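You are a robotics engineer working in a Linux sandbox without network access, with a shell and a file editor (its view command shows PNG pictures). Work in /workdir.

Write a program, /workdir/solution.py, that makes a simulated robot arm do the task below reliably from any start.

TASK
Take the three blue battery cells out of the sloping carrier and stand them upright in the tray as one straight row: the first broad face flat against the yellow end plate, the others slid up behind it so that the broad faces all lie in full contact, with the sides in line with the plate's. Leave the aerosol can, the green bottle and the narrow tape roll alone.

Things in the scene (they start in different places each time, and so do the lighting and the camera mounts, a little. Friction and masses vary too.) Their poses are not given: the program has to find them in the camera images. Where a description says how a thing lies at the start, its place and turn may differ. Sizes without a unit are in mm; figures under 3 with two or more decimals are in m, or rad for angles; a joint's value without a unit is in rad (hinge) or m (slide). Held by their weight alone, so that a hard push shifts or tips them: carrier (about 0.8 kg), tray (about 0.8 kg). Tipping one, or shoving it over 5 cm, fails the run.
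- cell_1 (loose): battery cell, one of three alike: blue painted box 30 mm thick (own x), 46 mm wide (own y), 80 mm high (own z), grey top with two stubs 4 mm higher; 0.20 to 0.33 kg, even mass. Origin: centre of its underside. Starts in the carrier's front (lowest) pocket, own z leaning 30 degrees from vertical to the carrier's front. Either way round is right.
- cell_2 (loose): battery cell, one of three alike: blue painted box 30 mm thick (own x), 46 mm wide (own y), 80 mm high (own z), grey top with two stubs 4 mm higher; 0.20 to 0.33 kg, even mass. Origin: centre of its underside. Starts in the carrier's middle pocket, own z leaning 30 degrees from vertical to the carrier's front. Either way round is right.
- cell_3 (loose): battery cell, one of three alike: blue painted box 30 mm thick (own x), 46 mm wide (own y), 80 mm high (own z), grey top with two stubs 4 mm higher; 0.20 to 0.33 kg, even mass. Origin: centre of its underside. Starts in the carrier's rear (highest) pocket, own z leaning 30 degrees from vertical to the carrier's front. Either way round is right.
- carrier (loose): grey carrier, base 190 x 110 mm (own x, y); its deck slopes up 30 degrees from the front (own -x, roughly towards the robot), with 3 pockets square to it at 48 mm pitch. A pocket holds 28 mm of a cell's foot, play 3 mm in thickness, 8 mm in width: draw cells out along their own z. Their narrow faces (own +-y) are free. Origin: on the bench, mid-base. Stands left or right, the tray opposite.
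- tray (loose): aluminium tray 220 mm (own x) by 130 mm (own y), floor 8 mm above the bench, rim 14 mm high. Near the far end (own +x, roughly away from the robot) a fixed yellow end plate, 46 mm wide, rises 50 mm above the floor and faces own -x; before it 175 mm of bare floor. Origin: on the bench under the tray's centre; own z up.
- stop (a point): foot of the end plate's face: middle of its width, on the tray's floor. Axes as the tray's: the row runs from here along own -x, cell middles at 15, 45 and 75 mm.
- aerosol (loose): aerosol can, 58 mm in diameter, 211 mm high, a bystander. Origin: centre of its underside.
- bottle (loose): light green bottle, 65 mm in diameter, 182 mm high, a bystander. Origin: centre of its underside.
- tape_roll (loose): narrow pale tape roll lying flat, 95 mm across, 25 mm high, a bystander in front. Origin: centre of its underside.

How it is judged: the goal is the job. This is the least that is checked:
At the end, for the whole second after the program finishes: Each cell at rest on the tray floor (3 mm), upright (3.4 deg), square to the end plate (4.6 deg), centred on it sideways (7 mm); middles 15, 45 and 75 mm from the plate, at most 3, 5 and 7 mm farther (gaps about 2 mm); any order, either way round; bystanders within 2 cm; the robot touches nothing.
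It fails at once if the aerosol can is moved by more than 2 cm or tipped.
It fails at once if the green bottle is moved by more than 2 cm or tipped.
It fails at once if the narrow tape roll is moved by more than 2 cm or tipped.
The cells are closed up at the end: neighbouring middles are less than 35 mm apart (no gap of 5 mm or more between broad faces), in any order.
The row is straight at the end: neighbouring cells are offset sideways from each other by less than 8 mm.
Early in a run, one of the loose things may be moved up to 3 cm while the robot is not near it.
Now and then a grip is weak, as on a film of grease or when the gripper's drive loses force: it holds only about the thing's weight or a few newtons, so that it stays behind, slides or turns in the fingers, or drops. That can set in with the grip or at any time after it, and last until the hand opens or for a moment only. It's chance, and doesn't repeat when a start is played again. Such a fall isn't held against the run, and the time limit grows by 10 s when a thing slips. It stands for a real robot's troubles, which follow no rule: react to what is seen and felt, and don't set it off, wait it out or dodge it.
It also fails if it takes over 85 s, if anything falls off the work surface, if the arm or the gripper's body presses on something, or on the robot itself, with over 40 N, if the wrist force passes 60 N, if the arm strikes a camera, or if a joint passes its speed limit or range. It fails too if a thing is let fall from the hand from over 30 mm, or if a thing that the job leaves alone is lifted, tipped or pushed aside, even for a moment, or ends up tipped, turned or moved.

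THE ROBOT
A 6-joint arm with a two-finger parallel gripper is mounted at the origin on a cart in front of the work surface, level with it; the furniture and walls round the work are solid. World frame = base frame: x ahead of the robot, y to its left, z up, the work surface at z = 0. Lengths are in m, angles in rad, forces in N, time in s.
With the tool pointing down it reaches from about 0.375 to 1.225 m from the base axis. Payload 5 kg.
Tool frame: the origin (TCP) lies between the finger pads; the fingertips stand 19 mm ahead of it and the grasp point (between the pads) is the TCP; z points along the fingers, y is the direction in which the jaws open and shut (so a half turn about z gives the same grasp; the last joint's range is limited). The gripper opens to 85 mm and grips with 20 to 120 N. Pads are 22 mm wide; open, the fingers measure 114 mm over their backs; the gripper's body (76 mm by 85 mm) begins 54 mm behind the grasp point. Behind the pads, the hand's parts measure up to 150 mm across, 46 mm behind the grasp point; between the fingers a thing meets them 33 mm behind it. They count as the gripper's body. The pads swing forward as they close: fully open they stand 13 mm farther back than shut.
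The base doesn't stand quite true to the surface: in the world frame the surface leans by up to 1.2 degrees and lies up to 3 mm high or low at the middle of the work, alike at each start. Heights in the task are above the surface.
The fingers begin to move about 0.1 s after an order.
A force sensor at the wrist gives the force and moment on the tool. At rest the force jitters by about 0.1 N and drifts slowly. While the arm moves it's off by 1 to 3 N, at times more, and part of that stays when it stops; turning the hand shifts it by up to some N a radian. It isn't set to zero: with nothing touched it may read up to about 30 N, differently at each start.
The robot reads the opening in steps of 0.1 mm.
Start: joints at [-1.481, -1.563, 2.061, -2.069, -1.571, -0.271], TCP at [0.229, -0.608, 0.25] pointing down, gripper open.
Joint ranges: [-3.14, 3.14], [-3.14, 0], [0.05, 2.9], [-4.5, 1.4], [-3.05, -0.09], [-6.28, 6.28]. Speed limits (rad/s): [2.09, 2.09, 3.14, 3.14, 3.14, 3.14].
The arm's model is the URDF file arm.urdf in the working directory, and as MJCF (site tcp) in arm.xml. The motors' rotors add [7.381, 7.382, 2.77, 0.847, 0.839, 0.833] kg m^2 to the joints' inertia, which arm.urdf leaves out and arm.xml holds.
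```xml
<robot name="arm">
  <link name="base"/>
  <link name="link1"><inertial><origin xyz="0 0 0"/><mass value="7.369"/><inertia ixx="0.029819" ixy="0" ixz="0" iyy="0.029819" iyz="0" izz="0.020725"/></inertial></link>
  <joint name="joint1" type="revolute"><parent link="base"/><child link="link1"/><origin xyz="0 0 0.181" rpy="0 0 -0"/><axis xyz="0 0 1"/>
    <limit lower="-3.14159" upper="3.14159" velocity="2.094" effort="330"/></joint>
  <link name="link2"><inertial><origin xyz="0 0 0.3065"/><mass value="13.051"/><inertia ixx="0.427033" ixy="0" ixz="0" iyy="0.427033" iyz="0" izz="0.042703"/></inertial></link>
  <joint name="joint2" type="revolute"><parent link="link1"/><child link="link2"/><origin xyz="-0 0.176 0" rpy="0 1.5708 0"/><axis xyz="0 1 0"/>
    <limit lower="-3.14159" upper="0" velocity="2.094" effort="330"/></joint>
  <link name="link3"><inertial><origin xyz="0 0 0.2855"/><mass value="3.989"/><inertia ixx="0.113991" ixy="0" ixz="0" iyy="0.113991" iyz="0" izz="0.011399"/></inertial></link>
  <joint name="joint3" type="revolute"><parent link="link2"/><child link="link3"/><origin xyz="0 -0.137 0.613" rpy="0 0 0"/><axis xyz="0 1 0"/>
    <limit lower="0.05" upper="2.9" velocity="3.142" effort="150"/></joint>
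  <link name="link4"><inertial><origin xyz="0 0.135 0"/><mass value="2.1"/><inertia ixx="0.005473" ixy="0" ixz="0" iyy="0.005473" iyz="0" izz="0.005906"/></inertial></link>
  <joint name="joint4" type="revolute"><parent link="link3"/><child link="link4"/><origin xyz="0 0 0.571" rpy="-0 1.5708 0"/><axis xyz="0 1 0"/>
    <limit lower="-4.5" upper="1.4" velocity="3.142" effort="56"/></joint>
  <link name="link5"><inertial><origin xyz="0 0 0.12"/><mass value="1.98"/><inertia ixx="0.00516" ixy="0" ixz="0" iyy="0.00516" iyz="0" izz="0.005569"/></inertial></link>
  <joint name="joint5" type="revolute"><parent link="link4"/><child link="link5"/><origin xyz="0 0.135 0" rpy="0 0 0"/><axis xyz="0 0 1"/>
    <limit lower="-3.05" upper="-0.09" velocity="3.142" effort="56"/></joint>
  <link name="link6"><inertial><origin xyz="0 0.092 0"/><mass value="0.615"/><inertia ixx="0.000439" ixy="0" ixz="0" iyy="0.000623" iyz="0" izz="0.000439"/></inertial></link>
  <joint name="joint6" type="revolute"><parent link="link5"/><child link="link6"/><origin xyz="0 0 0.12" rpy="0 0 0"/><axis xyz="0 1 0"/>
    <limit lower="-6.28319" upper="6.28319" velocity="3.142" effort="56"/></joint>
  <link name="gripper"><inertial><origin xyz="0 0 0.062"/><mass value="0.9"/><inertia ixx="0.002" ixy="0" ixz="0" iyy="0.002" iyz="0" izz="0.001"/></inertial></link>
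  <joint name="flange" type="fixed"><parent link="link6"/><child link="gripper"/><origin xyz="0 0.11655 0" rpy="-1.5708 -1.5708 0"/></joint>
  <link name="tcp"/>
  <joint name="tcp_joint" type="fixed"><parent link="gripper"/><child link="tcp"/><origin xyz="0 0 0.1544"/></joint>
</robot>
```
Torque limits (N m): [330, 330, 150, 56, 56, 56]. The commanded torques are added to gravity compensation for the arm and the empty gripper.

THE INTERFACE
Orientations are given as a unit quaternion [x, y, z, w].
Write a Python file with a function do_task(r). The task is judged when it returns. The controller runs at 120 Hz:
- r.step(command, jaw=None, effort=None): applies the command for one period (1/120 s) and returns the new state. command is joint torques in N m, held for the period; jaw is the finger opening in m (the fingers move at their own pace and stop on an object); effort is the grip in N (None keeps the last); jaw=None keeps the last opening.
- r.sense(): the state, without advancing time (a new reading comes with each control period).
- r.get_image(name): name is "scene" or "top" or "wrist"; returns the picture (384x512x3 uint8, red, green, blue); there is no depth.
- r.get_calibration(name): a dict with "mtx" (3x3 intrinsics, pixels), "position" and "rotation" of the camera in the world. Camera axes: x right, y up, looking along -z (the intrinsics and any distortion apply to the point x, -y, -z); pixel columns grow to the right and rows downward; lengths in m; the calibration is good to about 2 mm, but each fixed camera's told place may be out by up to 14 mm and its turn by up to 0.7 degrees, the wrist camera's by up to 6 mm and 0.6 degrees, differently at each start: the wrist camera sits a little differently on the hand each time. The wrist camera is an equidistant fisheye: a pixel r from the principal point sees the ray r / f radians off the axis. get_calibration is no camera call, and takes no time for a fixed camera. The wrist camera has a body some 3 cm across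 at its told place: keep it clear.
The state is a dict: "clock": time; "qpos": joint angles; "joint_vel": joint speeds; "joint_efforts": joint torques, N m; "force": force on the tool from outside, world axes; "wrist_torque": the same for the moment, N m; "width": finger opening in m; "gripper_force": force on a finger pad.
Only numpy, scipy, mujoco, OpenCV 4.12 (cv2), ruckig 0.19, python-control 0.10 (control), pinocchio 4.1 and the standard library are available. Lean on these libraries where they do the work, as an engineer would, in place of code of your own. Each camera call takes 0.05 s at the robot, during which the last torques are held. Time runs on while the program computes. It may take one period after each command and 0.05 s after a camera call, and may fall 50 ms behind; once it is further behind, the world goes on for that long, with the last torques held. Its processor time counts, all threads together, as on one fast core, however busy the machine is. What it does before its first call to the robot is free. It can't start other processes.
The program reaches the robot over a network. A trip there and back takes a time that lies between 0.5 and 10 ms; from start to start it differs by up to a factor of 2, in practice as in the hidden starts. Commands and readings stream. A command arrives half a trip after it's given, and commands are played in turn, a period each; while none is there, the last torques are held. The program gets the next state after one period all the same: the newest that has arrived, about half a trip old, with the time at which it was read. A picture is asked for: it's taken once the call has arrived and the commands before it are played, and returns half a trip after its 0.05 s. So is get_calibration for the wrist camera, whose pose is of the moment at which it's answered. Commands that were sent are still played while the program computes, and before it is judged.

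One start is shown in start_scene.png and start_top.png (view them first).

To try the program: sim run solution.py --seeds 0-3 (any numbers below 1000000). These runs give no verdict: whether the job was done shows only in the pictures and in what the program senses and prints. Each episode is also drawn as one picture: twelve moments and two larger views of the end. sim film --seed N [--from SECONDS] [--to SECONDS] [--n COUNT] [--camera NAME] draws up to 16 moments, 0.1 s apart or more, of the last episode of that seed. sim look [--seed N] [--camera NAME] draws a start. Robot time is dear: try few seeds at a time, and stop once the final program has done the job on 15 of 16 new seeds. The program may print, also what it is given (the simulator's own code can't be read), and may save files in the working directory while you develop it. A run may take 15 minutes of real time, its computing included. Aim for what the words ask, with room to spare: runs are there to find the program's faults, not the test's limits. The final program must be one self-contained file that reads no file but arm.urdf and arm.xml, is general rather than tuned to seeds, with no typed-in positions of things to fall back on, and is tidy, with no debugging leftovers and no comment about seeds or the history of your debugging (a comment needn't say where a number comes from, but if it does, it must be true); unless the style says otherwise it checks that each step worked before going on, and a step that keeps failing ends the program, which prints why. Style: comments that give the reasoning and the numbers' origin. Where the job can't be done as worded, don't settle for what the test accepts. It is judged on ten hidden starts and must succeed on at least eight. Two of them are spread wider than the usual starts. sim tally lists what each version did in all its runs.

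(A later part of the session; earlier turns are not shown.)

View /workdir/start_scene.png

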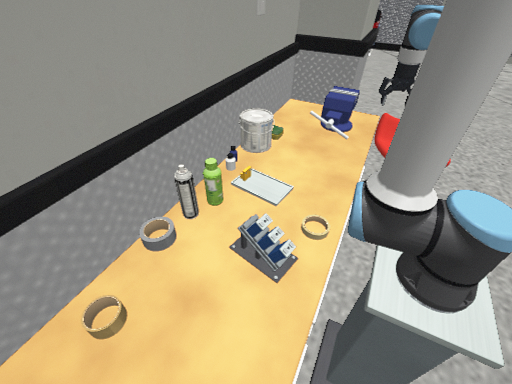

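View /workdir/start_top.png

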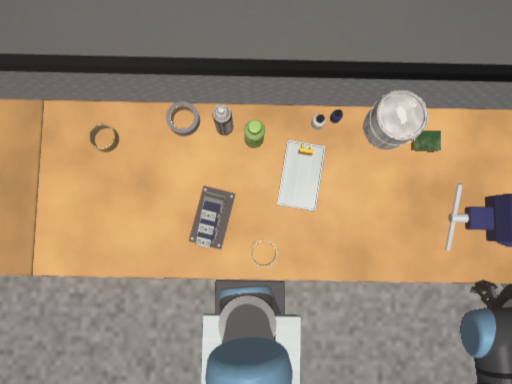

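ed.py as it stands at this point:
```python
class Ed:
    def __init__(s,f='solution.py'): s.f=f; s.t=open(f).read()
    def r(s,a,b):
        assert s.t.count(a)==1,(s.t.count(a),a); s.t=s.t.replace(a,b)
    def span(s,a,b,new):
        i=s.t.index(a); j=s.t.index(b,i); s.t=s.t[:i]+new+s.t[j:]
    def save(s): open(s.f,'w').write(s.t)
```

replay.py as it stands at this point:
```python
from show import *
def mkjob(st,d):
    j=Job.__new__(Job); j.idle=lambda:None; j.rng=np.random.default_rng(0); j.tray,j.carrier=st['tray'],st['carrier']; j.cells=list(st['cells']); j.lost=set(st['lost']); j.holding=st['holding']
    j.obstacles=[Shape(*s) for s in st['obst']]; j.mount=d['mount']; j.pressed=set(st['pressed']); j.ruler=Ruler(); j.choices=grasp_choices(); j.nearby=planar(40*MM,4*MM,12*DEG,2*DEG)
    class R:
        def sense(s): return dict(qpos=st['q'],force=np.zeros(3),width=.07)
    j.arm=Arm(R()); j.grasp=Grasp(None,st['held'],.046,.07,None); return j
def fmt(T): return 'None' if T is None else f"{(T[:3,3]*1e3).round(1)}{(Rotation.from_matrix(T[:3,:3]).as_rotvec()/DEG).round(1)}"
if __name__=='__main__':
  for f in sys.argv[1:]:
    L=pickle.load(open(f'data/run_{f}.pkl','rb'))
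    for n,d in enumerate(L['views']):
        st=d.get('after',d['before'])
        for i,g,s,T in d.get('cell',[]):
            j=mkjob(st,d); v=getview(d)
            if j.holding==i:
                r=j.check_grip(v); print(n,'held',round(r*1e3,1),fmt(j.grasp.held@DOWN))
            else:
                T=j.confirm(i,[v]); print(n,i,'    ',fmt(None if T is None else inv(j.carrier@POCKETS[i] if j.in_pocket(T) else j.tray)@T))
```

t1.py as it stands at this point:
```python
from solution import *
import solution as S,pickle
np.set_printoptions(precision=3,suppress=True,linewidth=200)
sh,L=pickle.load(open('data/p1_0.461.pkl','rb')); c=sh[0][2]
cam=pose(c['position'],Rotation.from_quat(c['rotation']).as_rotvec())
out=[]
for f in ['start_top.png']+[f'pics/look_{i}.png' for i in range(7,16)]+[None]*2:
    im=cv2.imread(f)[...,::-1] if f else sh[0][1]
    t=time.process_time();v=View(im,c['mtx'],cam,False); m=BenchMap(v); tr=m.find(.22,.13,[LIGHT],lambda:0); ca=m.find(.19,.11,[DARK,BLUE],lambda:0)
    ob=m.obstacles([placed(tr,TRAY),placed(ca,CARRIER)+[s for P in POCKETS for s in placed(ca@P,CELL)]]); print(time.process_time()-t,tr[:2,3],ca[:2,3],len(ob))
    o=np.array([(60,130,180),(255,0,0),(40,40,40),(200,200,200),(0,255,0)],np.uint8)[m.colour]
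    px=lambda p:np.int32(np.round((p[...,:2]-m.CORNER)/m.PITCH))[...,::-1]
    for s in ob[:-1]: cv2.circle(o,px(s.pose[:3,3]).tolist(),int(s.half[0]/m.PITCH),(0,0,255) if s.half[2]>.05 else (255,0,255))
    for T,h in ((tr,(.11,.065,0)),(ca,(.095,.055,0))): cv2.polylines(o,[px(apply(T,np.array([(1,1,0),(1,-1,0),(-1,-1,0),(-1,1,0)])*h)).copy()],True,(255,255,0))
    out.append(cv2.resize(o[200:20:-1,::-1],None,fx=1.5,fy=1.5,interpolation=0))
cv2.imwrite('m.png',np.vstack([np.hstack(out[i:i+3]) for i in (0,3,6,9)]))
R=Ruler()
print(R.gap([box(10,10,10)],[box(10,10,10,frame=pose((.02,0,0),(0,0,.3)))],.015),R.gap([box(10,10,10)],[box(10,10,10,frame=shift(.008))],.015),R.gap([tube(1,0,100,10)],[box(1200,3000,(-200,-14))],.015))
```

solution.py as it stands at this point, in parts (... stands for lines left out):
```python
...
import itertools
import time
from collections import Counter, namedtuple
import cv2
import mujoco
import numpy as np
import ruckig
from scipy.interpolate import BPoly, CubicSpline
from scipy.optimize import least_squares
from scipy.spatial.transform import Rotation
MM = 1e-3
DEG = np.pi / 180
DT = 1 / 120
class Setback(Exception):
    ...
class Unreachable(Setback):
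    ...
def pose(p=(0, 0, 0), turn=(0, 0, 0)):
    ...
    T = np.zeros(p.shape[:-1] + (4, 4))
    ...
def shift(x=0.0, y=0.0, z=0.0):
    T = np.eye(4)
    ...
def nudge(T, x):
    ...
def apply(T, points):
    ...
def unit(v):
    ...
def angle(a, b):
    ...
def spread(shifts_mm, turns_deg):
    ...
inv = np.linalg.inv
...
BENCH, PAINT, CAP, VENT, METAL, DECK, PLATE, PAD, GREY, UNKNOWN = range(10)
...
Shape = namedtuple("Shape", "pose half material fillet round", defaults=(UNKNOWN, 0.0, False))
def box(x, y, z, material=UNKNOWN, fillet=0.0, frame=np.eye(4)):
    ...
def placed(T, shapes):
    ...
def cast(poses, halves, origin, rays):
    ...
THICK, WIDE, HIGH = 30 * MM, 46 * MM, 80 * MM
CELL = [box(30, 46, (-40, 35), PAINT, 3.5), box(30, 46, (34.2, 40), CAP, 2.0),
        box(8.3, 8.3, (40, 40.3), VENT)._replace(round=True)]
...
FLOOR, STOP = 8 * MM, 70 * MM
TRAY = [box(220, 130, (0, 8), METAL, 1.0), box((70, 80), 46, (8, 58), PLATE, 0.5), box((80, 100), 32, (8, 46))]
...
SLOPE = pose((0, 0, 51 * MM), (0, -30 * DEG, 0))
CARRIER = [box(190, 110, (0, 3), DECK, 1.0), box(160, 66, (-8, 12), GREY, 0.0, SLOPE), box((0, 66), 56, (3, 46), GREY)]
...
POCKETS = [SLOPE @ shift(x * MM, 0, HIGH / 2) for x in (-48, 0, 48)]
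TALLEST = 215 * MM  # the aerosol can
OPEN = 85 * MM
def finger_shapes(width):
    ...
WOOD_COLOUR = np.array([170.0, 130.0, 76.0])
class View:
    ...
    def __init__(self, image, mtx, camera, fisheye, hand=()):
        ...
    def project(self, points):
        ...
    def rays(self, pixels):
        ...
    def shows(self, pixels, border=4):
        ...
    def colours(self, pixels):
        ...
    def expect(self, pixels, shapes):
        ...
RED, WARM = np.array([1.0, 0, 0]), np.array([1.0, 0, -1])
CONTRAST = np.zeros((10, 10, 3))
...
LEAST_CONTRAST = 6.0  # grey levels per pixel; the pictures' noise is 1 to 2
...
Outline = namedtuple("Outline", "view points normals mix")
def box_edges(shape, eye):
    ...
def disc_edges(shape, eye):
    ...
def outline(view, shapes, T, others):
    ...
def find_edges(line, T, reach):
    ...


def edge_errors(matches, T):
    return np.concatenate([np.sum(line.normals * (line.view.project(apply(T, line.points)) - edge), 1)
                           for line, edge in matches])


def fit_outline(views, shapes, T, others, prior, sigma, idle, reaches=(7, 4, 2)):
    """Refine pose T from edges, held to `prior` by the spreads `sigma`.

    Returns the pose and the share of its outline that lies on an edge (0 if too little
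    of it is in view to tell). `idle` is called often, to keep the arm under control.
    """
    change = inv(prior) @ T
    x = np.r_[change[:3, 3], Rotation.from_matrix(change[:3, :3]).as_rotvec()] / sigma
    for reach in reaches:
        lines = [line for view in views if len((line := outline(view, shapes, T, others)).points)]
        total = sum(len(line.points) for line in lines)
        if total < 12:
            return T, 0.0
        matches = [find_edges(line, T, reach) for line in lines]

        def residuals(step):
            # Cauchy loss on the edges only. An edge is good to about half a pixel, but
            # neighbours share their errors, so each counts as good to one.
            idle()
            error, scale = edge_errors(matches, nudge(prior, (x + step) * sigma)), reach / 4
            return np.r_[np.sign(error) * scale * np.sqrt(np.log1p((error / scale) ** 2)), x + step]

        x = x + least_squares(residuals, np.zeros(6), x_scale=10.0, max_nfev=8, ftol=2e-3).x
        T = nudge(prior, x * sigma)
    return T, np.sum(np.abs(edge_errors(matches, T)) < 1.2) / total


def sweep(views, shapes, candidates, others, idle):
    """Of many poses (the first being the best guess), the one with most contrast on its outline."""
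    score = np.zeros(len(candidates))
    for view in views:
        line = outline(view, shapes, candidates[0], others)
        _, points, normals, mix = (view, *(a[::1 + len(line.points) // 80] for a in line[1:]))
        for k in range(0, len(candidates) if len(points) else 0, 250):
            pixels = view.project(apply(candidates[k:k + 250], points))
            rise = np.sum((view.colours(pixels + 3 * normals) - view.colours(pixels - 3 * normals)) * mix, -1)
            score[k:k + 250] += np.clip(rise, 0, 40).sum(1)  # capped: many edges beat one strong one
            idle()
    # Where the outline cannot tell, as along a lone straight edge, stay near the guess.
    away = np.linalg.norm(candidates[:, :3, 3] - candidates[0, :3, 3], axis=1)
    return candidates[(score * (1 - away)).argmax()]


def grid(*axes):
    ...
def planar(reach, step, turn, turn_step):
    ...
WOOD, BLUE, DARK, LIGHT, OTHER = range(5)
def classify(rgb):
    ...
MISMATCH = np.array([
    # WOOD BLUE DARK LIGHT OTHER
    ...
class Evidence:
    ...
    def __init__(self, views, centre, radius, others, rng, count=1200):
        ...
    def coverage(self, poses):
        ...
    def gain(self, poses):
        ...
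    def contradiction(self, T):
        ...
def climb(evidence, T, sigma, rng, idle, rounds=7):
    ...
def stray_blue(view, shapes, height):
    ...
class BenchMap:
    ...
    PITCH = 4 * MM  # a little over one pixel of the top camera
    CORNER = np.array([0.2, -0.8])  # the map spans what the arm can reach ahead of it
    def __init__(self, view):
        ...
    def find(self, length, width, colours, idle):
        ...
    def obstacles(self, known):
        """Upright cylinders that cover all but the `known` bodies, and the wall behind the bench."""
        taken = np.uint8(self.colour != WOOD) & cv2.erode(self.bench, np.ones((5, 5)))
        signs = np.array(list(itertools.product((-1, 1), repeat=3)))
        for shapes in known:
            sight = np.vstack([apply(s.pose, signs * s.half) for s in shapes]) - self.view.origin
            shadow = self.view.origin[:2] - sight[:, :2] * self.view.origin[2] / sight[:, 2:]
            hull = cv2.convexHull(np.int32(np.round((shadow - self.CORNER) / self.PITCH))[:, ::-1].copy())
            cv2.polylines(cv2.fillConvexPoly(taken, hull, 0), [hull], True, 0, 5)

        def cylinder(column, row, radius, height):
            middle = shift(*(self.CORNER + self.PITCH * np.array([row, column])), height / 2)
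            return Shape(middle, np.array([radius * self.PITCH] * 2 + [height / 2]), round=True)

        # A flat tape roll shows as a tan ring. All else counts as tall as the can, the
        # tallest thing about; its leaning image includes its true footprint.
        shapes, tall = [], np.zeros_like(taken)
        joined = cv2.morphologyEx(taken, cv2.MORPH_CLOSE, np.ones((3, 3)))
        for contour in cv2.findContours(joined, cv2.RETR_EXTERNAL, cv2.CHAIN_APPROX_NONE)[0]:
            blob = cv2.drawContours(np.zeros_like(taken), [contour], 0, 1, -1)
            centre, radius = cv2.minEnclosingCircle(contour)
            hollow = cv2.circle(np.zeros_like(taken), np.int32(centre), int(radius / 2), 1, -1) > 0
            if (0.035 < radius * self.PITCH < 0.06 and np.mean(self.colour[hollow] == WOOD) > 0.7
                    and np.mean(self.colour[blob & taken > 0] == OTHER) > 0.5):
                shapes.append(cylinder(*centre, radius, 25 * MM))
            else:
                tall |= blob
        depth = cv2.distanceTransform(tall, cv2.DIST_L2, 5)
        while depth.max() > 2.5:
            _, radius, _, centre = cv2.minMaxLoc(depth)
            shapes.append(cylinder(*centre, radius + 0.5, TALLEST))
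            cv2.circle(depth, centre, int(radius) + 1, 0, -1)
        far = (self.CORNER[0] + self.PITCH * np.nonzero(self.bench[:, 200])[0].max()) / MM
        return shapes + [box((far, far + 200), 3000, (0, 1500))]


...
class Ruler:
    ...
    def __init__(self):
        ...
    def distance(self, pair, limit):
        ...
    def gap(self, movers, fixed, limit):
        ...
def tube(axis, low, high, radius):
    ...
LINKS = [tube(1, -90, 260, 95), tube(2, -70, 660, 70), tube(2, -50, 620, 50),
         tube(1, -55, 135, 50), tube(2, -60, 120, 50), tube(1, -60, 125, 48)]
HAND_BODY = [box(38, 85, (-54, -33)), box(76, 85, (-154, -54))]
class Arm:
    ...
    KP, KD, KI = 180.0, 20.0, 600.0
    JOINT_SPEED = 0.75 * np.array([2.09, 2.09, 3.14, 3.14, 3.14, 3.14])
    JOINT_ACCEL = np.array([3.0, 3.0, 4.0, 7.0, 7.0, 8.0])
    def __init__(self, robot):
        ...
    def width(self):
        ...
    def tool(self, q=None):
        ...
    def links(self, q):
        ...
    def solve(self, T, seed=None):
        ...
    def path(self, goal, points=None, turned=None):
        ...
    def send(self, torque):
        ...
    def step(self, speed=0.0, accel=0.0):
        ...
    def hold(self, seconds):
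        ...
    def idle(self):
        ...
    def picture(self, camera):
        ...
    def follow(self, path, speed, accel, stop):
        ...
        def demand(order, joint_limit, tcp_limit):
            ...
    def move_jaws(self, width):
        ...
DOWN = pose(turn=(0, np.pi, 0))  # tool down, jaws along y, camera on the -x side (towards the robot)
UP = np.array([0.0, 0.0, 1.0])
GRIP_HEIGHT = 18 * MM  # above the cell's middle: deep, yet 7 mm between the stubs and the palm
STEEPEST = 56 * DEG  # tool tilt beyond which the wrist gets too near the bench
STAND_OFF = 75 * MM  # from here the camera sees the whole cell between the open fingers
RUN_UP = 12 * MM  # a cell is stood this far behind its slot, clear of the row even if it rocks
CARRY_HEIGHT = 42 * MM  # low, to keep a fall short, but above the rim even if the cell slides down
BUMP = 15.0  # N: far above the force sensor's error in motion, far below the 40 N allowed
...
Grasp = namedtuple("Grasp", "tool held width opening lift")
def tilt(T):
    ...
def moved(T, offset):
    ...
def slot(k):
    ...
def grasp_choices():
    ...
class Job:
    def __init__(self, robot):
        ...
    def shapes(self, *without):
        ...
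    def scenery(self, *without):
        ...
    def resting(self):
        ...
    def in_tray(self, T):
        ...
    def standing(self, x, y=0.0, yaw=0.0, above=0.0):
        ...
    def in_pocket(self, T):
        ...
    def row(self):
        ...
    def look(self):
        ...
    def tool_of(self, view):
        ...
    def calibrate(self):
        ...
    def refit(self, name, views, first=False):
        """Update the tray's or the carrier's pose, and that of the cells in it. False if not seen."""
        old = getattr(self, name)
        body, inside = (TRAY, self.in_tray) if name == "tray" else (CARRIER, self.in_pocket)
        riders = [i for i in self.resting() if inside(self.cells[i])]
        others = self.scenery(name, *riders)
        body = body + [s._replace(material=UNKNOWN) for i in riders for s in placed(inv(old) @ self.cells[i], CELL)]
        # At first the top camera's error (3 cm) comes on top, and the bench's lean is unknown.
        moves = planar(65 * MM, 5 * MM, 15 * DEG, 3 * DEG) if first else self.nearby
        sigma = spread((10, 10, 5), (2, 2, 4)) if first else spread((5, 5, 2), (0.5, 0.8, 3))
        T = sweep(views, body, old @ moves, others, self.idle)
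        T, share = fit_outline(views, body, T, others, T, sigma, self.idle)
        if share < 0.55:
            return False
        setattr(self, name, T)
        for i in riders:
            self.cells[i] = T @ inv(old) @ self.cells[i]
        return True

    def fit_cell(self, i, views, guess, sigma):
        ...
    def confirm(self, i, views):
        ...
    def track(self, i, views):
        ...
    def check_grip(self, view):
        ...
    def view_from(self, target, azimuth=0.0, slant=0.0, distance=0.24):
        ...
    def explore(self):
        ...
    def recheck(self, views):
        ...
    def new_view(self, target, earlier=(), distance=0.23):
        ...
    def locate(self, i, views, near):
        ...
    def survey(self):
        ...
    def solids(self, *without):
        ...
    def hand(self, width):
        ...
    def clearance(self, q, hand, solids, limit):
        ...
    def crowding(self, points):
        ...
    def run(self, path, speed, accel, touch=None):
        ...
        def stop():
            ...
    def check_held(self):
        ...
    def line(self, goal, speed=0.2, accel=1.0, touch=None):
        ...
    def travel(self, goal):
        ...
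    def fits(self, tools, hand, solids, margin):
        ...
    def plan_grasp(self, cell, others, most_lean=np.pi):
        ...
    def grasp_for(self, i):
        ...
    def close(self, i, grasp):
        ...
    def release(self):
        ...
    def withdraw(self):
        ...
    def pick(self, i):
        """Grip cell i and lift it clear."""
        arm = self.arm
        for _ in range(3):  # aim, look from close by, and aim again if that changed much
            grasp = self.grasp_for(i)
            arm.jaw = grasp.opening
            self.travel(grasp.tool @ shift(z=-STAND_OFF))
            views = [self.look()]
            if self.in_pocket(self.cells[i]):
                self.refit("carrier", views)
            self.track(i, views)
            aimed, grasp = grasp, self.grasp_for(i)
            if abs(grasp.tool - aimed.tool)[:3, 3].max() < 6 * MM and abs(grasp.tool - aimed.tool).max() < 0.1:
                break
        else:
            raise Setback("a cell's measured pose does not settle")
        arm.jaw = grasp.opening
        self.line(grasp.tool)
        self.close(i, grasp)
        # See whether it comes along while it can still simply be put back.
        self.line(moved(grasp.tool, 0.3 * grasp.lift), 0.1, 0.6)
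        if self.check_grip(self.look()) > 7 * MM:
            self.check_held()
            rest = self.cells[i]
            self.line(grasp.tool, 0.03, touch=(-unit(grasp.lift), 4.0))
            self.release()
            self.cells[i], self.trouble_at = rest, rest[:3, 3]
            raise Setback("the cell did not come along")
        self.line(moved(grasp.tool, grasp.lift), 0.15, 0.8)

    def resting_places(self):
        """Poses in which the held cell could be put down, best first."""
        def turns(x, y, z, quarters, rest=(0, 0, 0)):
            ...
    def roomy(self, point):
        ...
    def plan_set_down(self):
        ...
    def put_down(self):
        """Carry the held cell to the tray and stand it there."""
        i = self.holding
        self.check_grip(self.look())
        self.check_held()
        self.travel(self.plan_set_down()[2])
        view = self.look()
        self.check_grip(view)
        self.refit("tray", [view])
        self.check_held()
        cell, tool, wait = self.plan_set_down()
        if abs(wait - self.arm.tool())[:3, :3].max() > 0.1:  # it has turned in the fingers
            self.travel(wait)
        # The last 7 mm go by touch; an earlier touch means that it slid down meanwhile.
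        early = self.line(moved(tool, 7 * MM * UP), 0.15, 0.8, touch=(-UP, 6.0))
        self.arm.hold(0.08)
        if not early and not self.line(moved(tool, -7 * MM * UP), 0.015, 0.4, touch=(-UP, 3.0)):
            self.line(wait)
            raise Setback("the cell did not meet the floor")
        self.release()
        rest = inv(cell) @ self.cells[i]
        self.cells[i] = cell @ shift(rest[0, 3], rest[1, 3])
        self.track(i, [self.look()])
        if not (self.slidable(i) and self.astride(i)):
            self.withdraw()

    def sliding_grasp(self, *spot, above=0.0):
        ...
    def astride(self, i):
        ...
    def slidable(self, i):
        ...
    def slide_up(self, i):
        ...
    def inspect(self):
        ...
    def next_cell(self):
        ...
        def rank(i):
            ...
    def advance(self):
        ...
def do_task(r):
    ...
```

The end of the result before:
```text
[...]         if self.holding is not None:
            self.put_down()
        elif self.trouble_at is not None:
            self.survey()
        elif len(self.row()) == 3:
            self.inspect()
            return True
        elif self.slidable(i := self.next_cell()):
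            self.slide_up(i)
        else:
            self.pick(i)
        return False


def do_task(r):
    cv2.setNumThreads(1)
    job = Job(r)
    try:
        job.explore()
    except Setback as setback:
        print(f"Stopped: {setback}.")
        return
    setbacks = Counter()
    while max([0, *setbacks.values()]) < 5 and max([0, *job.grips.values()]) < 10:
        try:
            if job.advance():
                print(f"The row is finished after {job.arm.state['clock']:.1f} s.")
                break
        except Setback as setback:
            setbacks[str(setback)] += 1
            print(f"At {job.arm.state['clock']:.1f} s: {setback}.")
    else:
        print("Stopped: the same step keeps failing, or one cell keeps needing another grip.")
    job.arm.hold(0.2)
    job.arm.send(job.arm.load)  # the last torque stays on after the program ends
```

```bash
cd /workdir; python - <<'E'
from ed import Ed
e=Ed()
e.r("""        self.line(moved(grasp.tool, grasp.lift), 0.15, 0.8)
""","""        self.line(moved(grasp.tool, grasp.lift), 0.15, 0.8)
        sag = self.check_grip(self.look())
        if sag > 7 * MM:  # it slid on the way out, and its foot may not be clear yet
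            self.line(moved(arm.tool(), min(sag, 25 * MM) * unit(grasp.lift)), 0.15, 0.8)
""")
e.r("""        self.check_grip(self.look())
        self.check_held()
        self.travel(self.plan""","        self.travel(self.plan")
e.span("        # The last 7 mm go by touch","        self.release()\n        rest","""        if self.line(moved(tool, 7 * MM * UP), 0.15, 0.8, touch=(-UP, 6.0)):
            # An early touch: it may have slid down onto the floor. Let go only if it is seen there.
            self.check_grip(self.look())
            off = inv(cell) @ self.arm.tool() @ self.grasp.held
            if abs(off[:3, 3] @ cell[2, :3]) > 5 * MM or Rotation.from_matrix(off[:3, :3]).magnitude() > 10 * DEG:
                self.line(wait)
                raise Setback("the cell touched something on its way down")
        else:
            # The rest goes by touch. In a weak grip the floor may push the cell up unfelt, so
            # it is the picture afterwards that decides whether this worked.
            self.arm.hold(0.08)
            self.line(moved(tool, -7 * MM * UP), 0.015, 0.4, touch=(-UP, 3.0))
""")
e.r("""        rest = inv(cell) @ self.cells[i]
        self.cells[i] = cell @ shift(rest[0, 3], rest[1, 3])
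""","""        self.cells[i] = moved(cell, (self.cells[i] - cell)[:3, 3] * (1, 1, 0))  # it has settled flat
""")
e.r("""        # At first the top camera's error""","""        normals = np.vstack([outline(view, body, old, others).normals for view in views])
        if np.linalg.eigvalsh(normals.T @ normals)[0] < 8:  # it takes edges in two directions
            return False
        # At first the top camera's error""")
e.span("            hollow = cv2.circle","                shapes.append(cylinder(*centre, radius, 25","""            hole = cv2.circle(np.zeros_like(taken), np.int32(centre), int(0.7 * radius), 1, -1) > 0
            if 0.035 < radius * self.PITCH < 0.06 and np.mean(self.colour[hole] == WOOD) > 0.8:
""")
e.r("            blob = cv2.drawContours(np.zeros_like(taken), [contour], 0, 1, -1)\n","")
e.r("                tall |= blob","                cv2.drawContours(tall, [contour], 0, 1, -1)")
e.r("A flat tape roll shows as a tan ring.","The flat tape roll shows as a thin ring.")
e.r("        _, points, normals, mix = (view, *(a[::1 + len(line.points) // 80] for a in line[1:]))","        points, normals, mix = (a[::1 + len(line.points) // 80] for a in line[1:])")
e.r("edge_errors(matches, T)) < 1.2) / total","edge_errors(matches, T)) < 1.2) / total")
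e.r("sigma, idle, reaches=(7, 4, 2)):","sigma, idle):"); e.r("    for reach in reaches:","    for reach in (7, 4, 2):  # pixels")
e.r("""An edge is good to about half a pixel, but
            # neighbours share their errors, so each counts as good to one.""","""An edge is good to a fraction of a pixel, but
            # neighbours share their errors, so each counts as good to one.""")
e.save()
E
mkdir -p looks; for s in $(seq 100 139); do cp $(sim look --seed $s --camera top | awk '{print $2}') looks/t$s.png; cp $(sim look --seed $s --camera wrist | awk '{print $2}') looks/w$s.png; done
cat > t3.py <<'E'
from replay import *
import solution as S
sh,L=pickle.load(open('data/p1_0.461.pkl','rb')); c=sh[0][2]; cw=sh[2][2]
cam=pose(c['position'],Rotation.from_quat(c['rotation']).as_rotvec())
_f=S.fit_outline; sh_=[0]
def f(*a): r=_f(*a); sh_[0]=r[1]; return r
S.fit_outline=f
out=[]
for s in range(100,140):
    j=Job.__new__(Job); j.idle=lambda:0
    class R:
        def sense(_): return dict(qpos=sh[2][3]['qpos'],force=np.zeros(3),width=.0854)
        def get_calibration(_,n): return cw
    j.robot=R(); j.arm=Arm(j.robot); j.arm.picture=lambda n:(cv2.imread(f'looks/w{s}.png')[...,::-1],j.arm.tool()); j.calibrate()
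    told=inv(j.arm.tool())@pose(cw['position'],Rotation.from_quat(cw['rotation']).as_rotvec())
    v=View(cv2.imread(f'looks/t{s}.png')[...,::-1],c['mtx'],cam,False); m=BenchMap(v); tr=m.find(.22,.13,[LIGHT],lambda:0); ca=m.find(.19,.11,[DARK,BLUE],lambda:0)
    ob=m.obstacles([placed(tr,TRAY),placed(ca,CARRIER)+[x for P in POCKETS for x in placed(ca@P,CELL)]])
    print(s,round(sh_[0],2),fmt(inv(told)@j.mount),fmt(tr),fmt(ca),'tape',sum(x.half[2]<.02 and abs(x.pose[1,3])<.2 for x in ob),'gap',round(Ruler().gap(placed(tr,TRAY)+placed(ca,CARRIER),[x for x in ob if x.half[2]>.05],.1),3))
    o=np.array([(60,130,180),(255,0,0),(40,40,40),(200,200,200),(0,255,0)],np.uint8)[m.colour]
    px=lambda p:np.int32(np.round((p[...,:2]-m.CORNER)/m.PITCH))[...,::-1]
    for x in ob[:-1]: cv2.circle(o,px(x.pose[:3,3]).tolist(),int(x.half[0]/m.PITCH),(0,0,255) if x.half[2]>.05 else (255,0,255))
    for T,h in ((tr,(.11,.065,0)),(ca,(.095,.055,0))): cv2.polylines(o,[px(apply(T,np.array([(1,1,0),(1,-1,0),(-1,-1,0),(-1,1,0)])*h)).copy()],True,(255,255,0))
    out.append(o[190:10:-1,350:50:-1])
cv2.imwrite('m.png',np.vstack([np.hstack(out[i:i+5]) for i in range(0,40,5)]))
E
python t3.py
```

View /workdir/m.png

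```text
100 0.93 [0.3 5.3 0.7][0.1 0.1 0.1] [576. -68.   0.][ 0.  0. 10.] [508. 332.   0.][  0.   0. -10.] tape 1 gap 0.02
101 0.93 [-0.9  3.9 -1. ][ 0.1 -0.  -0.1] [568. 128.   0.][ 0.  0. -6.] [ 484. -140.    0.][  0.   0. -18.] tape 1 gap 0.045
102 0.89 [ 0.4 -1.9  4.3][-0.1 -0.  -0.1] [ 596. -108.    0.][0. 0. 2.] [544. 228.   0.][  0.   0. -18.] tape 1 gap 0.027
103 0.91 [-2.8  3.6  1.2][0.1 0.1 0. ] [476. 104.   0.][0. 0. 2.] [ 472. -284.    0.][  0.   0. -18.] tape 1 gap 0.054
104 0.93 [ 1.2  4.5 -0.3][0.  0.  0.1] [ 436. -128.    0.][ 0.  0. -2.] [468. 140.   0.][  0.   0. -18.] tape 1 gap 0.1
105 0.89 [-5.5  0.2 -0.7][ 0.   0.1 -0.2] [ 504. -300.    0.][0. 0. 2.] [500. 232.   0.][  0.   0. -10.] tape 1 gap 0.087
106 0.91 [-1.1  1.4 -1.3][ 0.   0.  -0.1] [492. 272.   0.][  0.   0. -10.] [ 568. -144.    0.][ 0.  0. 14.] tape 1 gap 0.03
107 0.91 [-2.1  0.8  2.6][ 0.  -0.1 -0.2] [ 524. -236.    0.][ 0.  0. 14.] [584. 108.   0.][  0.   0. -10.] tape 1 gap 0.048
108 0.91 [0.2 4.7 4.3][ 0.  -0.   0.1] [ 412. -216.    0.][ 0.  0. 10.] [488. 136.   0.][ 0.  0. -2.] tape 1 gap 0.1
109 0.89 [-5.3  0.6 -1. ][-0.   0.2  0.1] [520. 312.   0.][ 0.  0. -2.] [ 452. -184.    0.][  0.   0. -14.] tape 1 gap 0.071
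110 0.93 [-0.4  5.2 -1.5][ 0.1  0.  -0. ] [544. 256.   0.][0. 0. 2.] [448. -92.   0.][ 0.  0. 22.] tape 1 gap 0.047
111 0.93 [-1.6  3.1  0.3][ 0.  -0.  -0.2] [ 548. -196.    0.][ 0.  0. 14.] [508.  52.   0.][  0.   0. -26.] tape 1 gap 0.052
112 0.91 [-3.6  0.7 -1. ][ 0.   0.1 -0.1] [ 540. -228.    0.][ 0.  0. -6.] [436. 256.   0.][ 0.  0. -6.] tape 1 gap 0.067
113 0.89 [-0.6 -3.1 -1.7][-0.1  0.1  0.1] [520. -64.   0.][  0.   0. -14.] [540. 192.   0.][  0.   0. -10.] tape 1 gap 0.069
114 0.91 [-0.6  2.5  3.7][ 0.  -0.1 -0.1] [456. 200.   0.][ 0.  0. -2.] [ 428. -288.    0.][0. 0. 2.] tape 1 gap 0.1
115 0.89 [-0.2 -2.2  5.6][-0.1 -0.  -0.1] [608. 100.   0.][ 0.  0. -2.] [ 532. -296.    0.][0. 0. 6.] tape 1 gap 0.031
116 0.89 [ 2.8 -3.1  0. ][-0.1  0.   0.1] [ 448. -160.    0.][ 0.  0. -2.] [456. 292.   0.][ 0.  0. 18.] tape 1 gap 0.099
117 0.89 [-0.5 -1.7  4.5][-0.1  0.   0. ] [ 480. -264.    0.][ 0.  0. -6.] [504. 168.   0.][  0.   0. -18.] tape 1 gap 0.098
118 0.91 [1.6 0.4 1.8][-0.   0.   0.1] [580. 204.   0.][ 0.  0. 10.] [ 552. -212.    0.][  0.   0. -30.] tape 1 gap 0.021
119 0.93 [-1.5  7.5 -0.9][0.1 0.1 0.2] [ 512. -200.    0.][  0.   0. -14.] [532. 252.   0.][  0.   0. -18.] tape 1 gap 0.063
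120 0.91 [2.5 0.4 1.6][-0.  -0.   0.1] [ 516. -188.    0.][ 0.  0. -6.] [520. 104.   0.][  0.   0. -18.] tape 1 gap 0.1
121 0.91 [-3.8 -1.6 -2.6][-0.   0.1 -0.1] [456. -72.   0.][ 0.  0. -6.] [556. 272.   0.][0. 0. 6.] tape 1 gap 0.049
122 0.91 [-1.2  2.5  4. ][0. 0. 0.] [ 528. -268.    0.][  0.   0. -14.] [512. 172.   0.][  0.   0. -22.] tape 1 gap 0.077
123 0.93 [ 0.3  2.8 -1.7][ 0.  -0.  -0.1] [528.  52.   0.][  0.   0. -10.] [ 528. -252.    0.][  0.   0. -18.] tape 1 gap 0.078
124 0.93 [-0.8  4.2  3. ][ 0.  -0.  -0.1] [556.  88.   0.][0. 0. 2.] [ 560. -176.    0.][0. 0. 2.] tape 1 gap 0.032
125 0.91 [-2.5  1.2 -0.3][ 0.  -0.  -0.1] [ 500. -216.    0.][ 0.  0. 10.] [548. 280.   0.][  0.   0. -14.] tape 1 gap 0.1
126 0.93 [1.7 2.4 0.8][ 0.  0. -0.] [ 600. -180.    0.][ 0.  0. 14.] [584. 212.   0.][ 0.  0. -6.] tape 1 gap 0.031
127 0.93 [1.  2.4 3.4][ 0.  -0.1 -0.2] [ 552. -256.    0.][0. 0. 6.] [508. 252.   0.][ 0.  0. 22.] tape 1 gap 0.083
128 0.89 [-3.5 -2.2 -0.5][-0.   0.1 -0. ] [600. 156.   0.][ 0.  0. 10.] [ 580. -128.    0.][ 0.  0. 26.] tape 1 gap 0.026
129 0.91 [1.9 3.1 2.9][ 0. -0.  0.] [460. 180.   0.][ 0.  0. -6.] [ 440. -236.    0.][ 0.  0. 18.] tape 1 gap 0.1
130 0.91 [-5.4  3.6  1.8][ 0.   0.1 -0.1] [452. 136.   0.][0. 0. 2.] [488. -64.   0.][ 0.  0. 18.] tape 1 gap 0.1
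131 0.91 [ 1.6 -1.2  1.2][-0.1 -0.  -0.1] [ 448. -228.    0.][0. 0. 2.] [516. 248.   0.][ 0.  0. 10.] tape 1 gap 0.1
132 0.89 [-2.7  1.5 -1.7][ 0.   0.  -0.1] [496. 300.   0.][ 0.  0. 10.] [ 568. -156.    0.][ 0.  0. 18.] tape 1 gap 0.038
133 0.89 [-0.1 -1.4 -2.7][-0.1  0.1  0. ] [ 456. -280.    0.][ 0.  0. 10.] [504. 144.   0.][  0.   0. -18.] tape 1 gap 0.1
134 0.89 [ 3.6 -1.8  2. ][-0.1  0.   0.1] [564. 152.   0.][0. 0. 2.] [ 492. -264.    0.][  0.   0. -10.] tape 1 gap 0.022
135 0.91 [1.2 1.2 5.7][ 0.  -0.1 -0.1] [ 444. -292.    0.][ 0.  0. -2.] [472. 204.   0.][ 0.  0. 26.] tape 1 gap 0.1
136 0.89 [ 4.1 -0.9  2.6][-0.  -0.1 -0.1] [516. -68.   0.][  0.   0. -10.] [432. 244.   0.][  0.   0. -10.] tape 1 gap 0.066
137 0.89 [-2.2 -3.6 -0.5][-0.1  0.1 -0. ] [ 520. -104.    0.][ 0.  0. -6.] [516. 184.   0.][ 0.  0. 22.] tape 1 gap 0.086
138 0.91 [ 6.2 -0.7 -0.6][ 0.  -0.2 -0.1] [560. -68.   0.][  0.   0. -10.] [516. 192.   0.][ 0.  0. 22.] tape 1 gap 0.048
139 0.93 [ 1.4  4.7 -1.4][0.1 0.1 0.2] [ 564. -128.    0.][  0.   0. -10.] [504. 136.   0.][  0.   0. -34.] tape 1 gap 0.038
```

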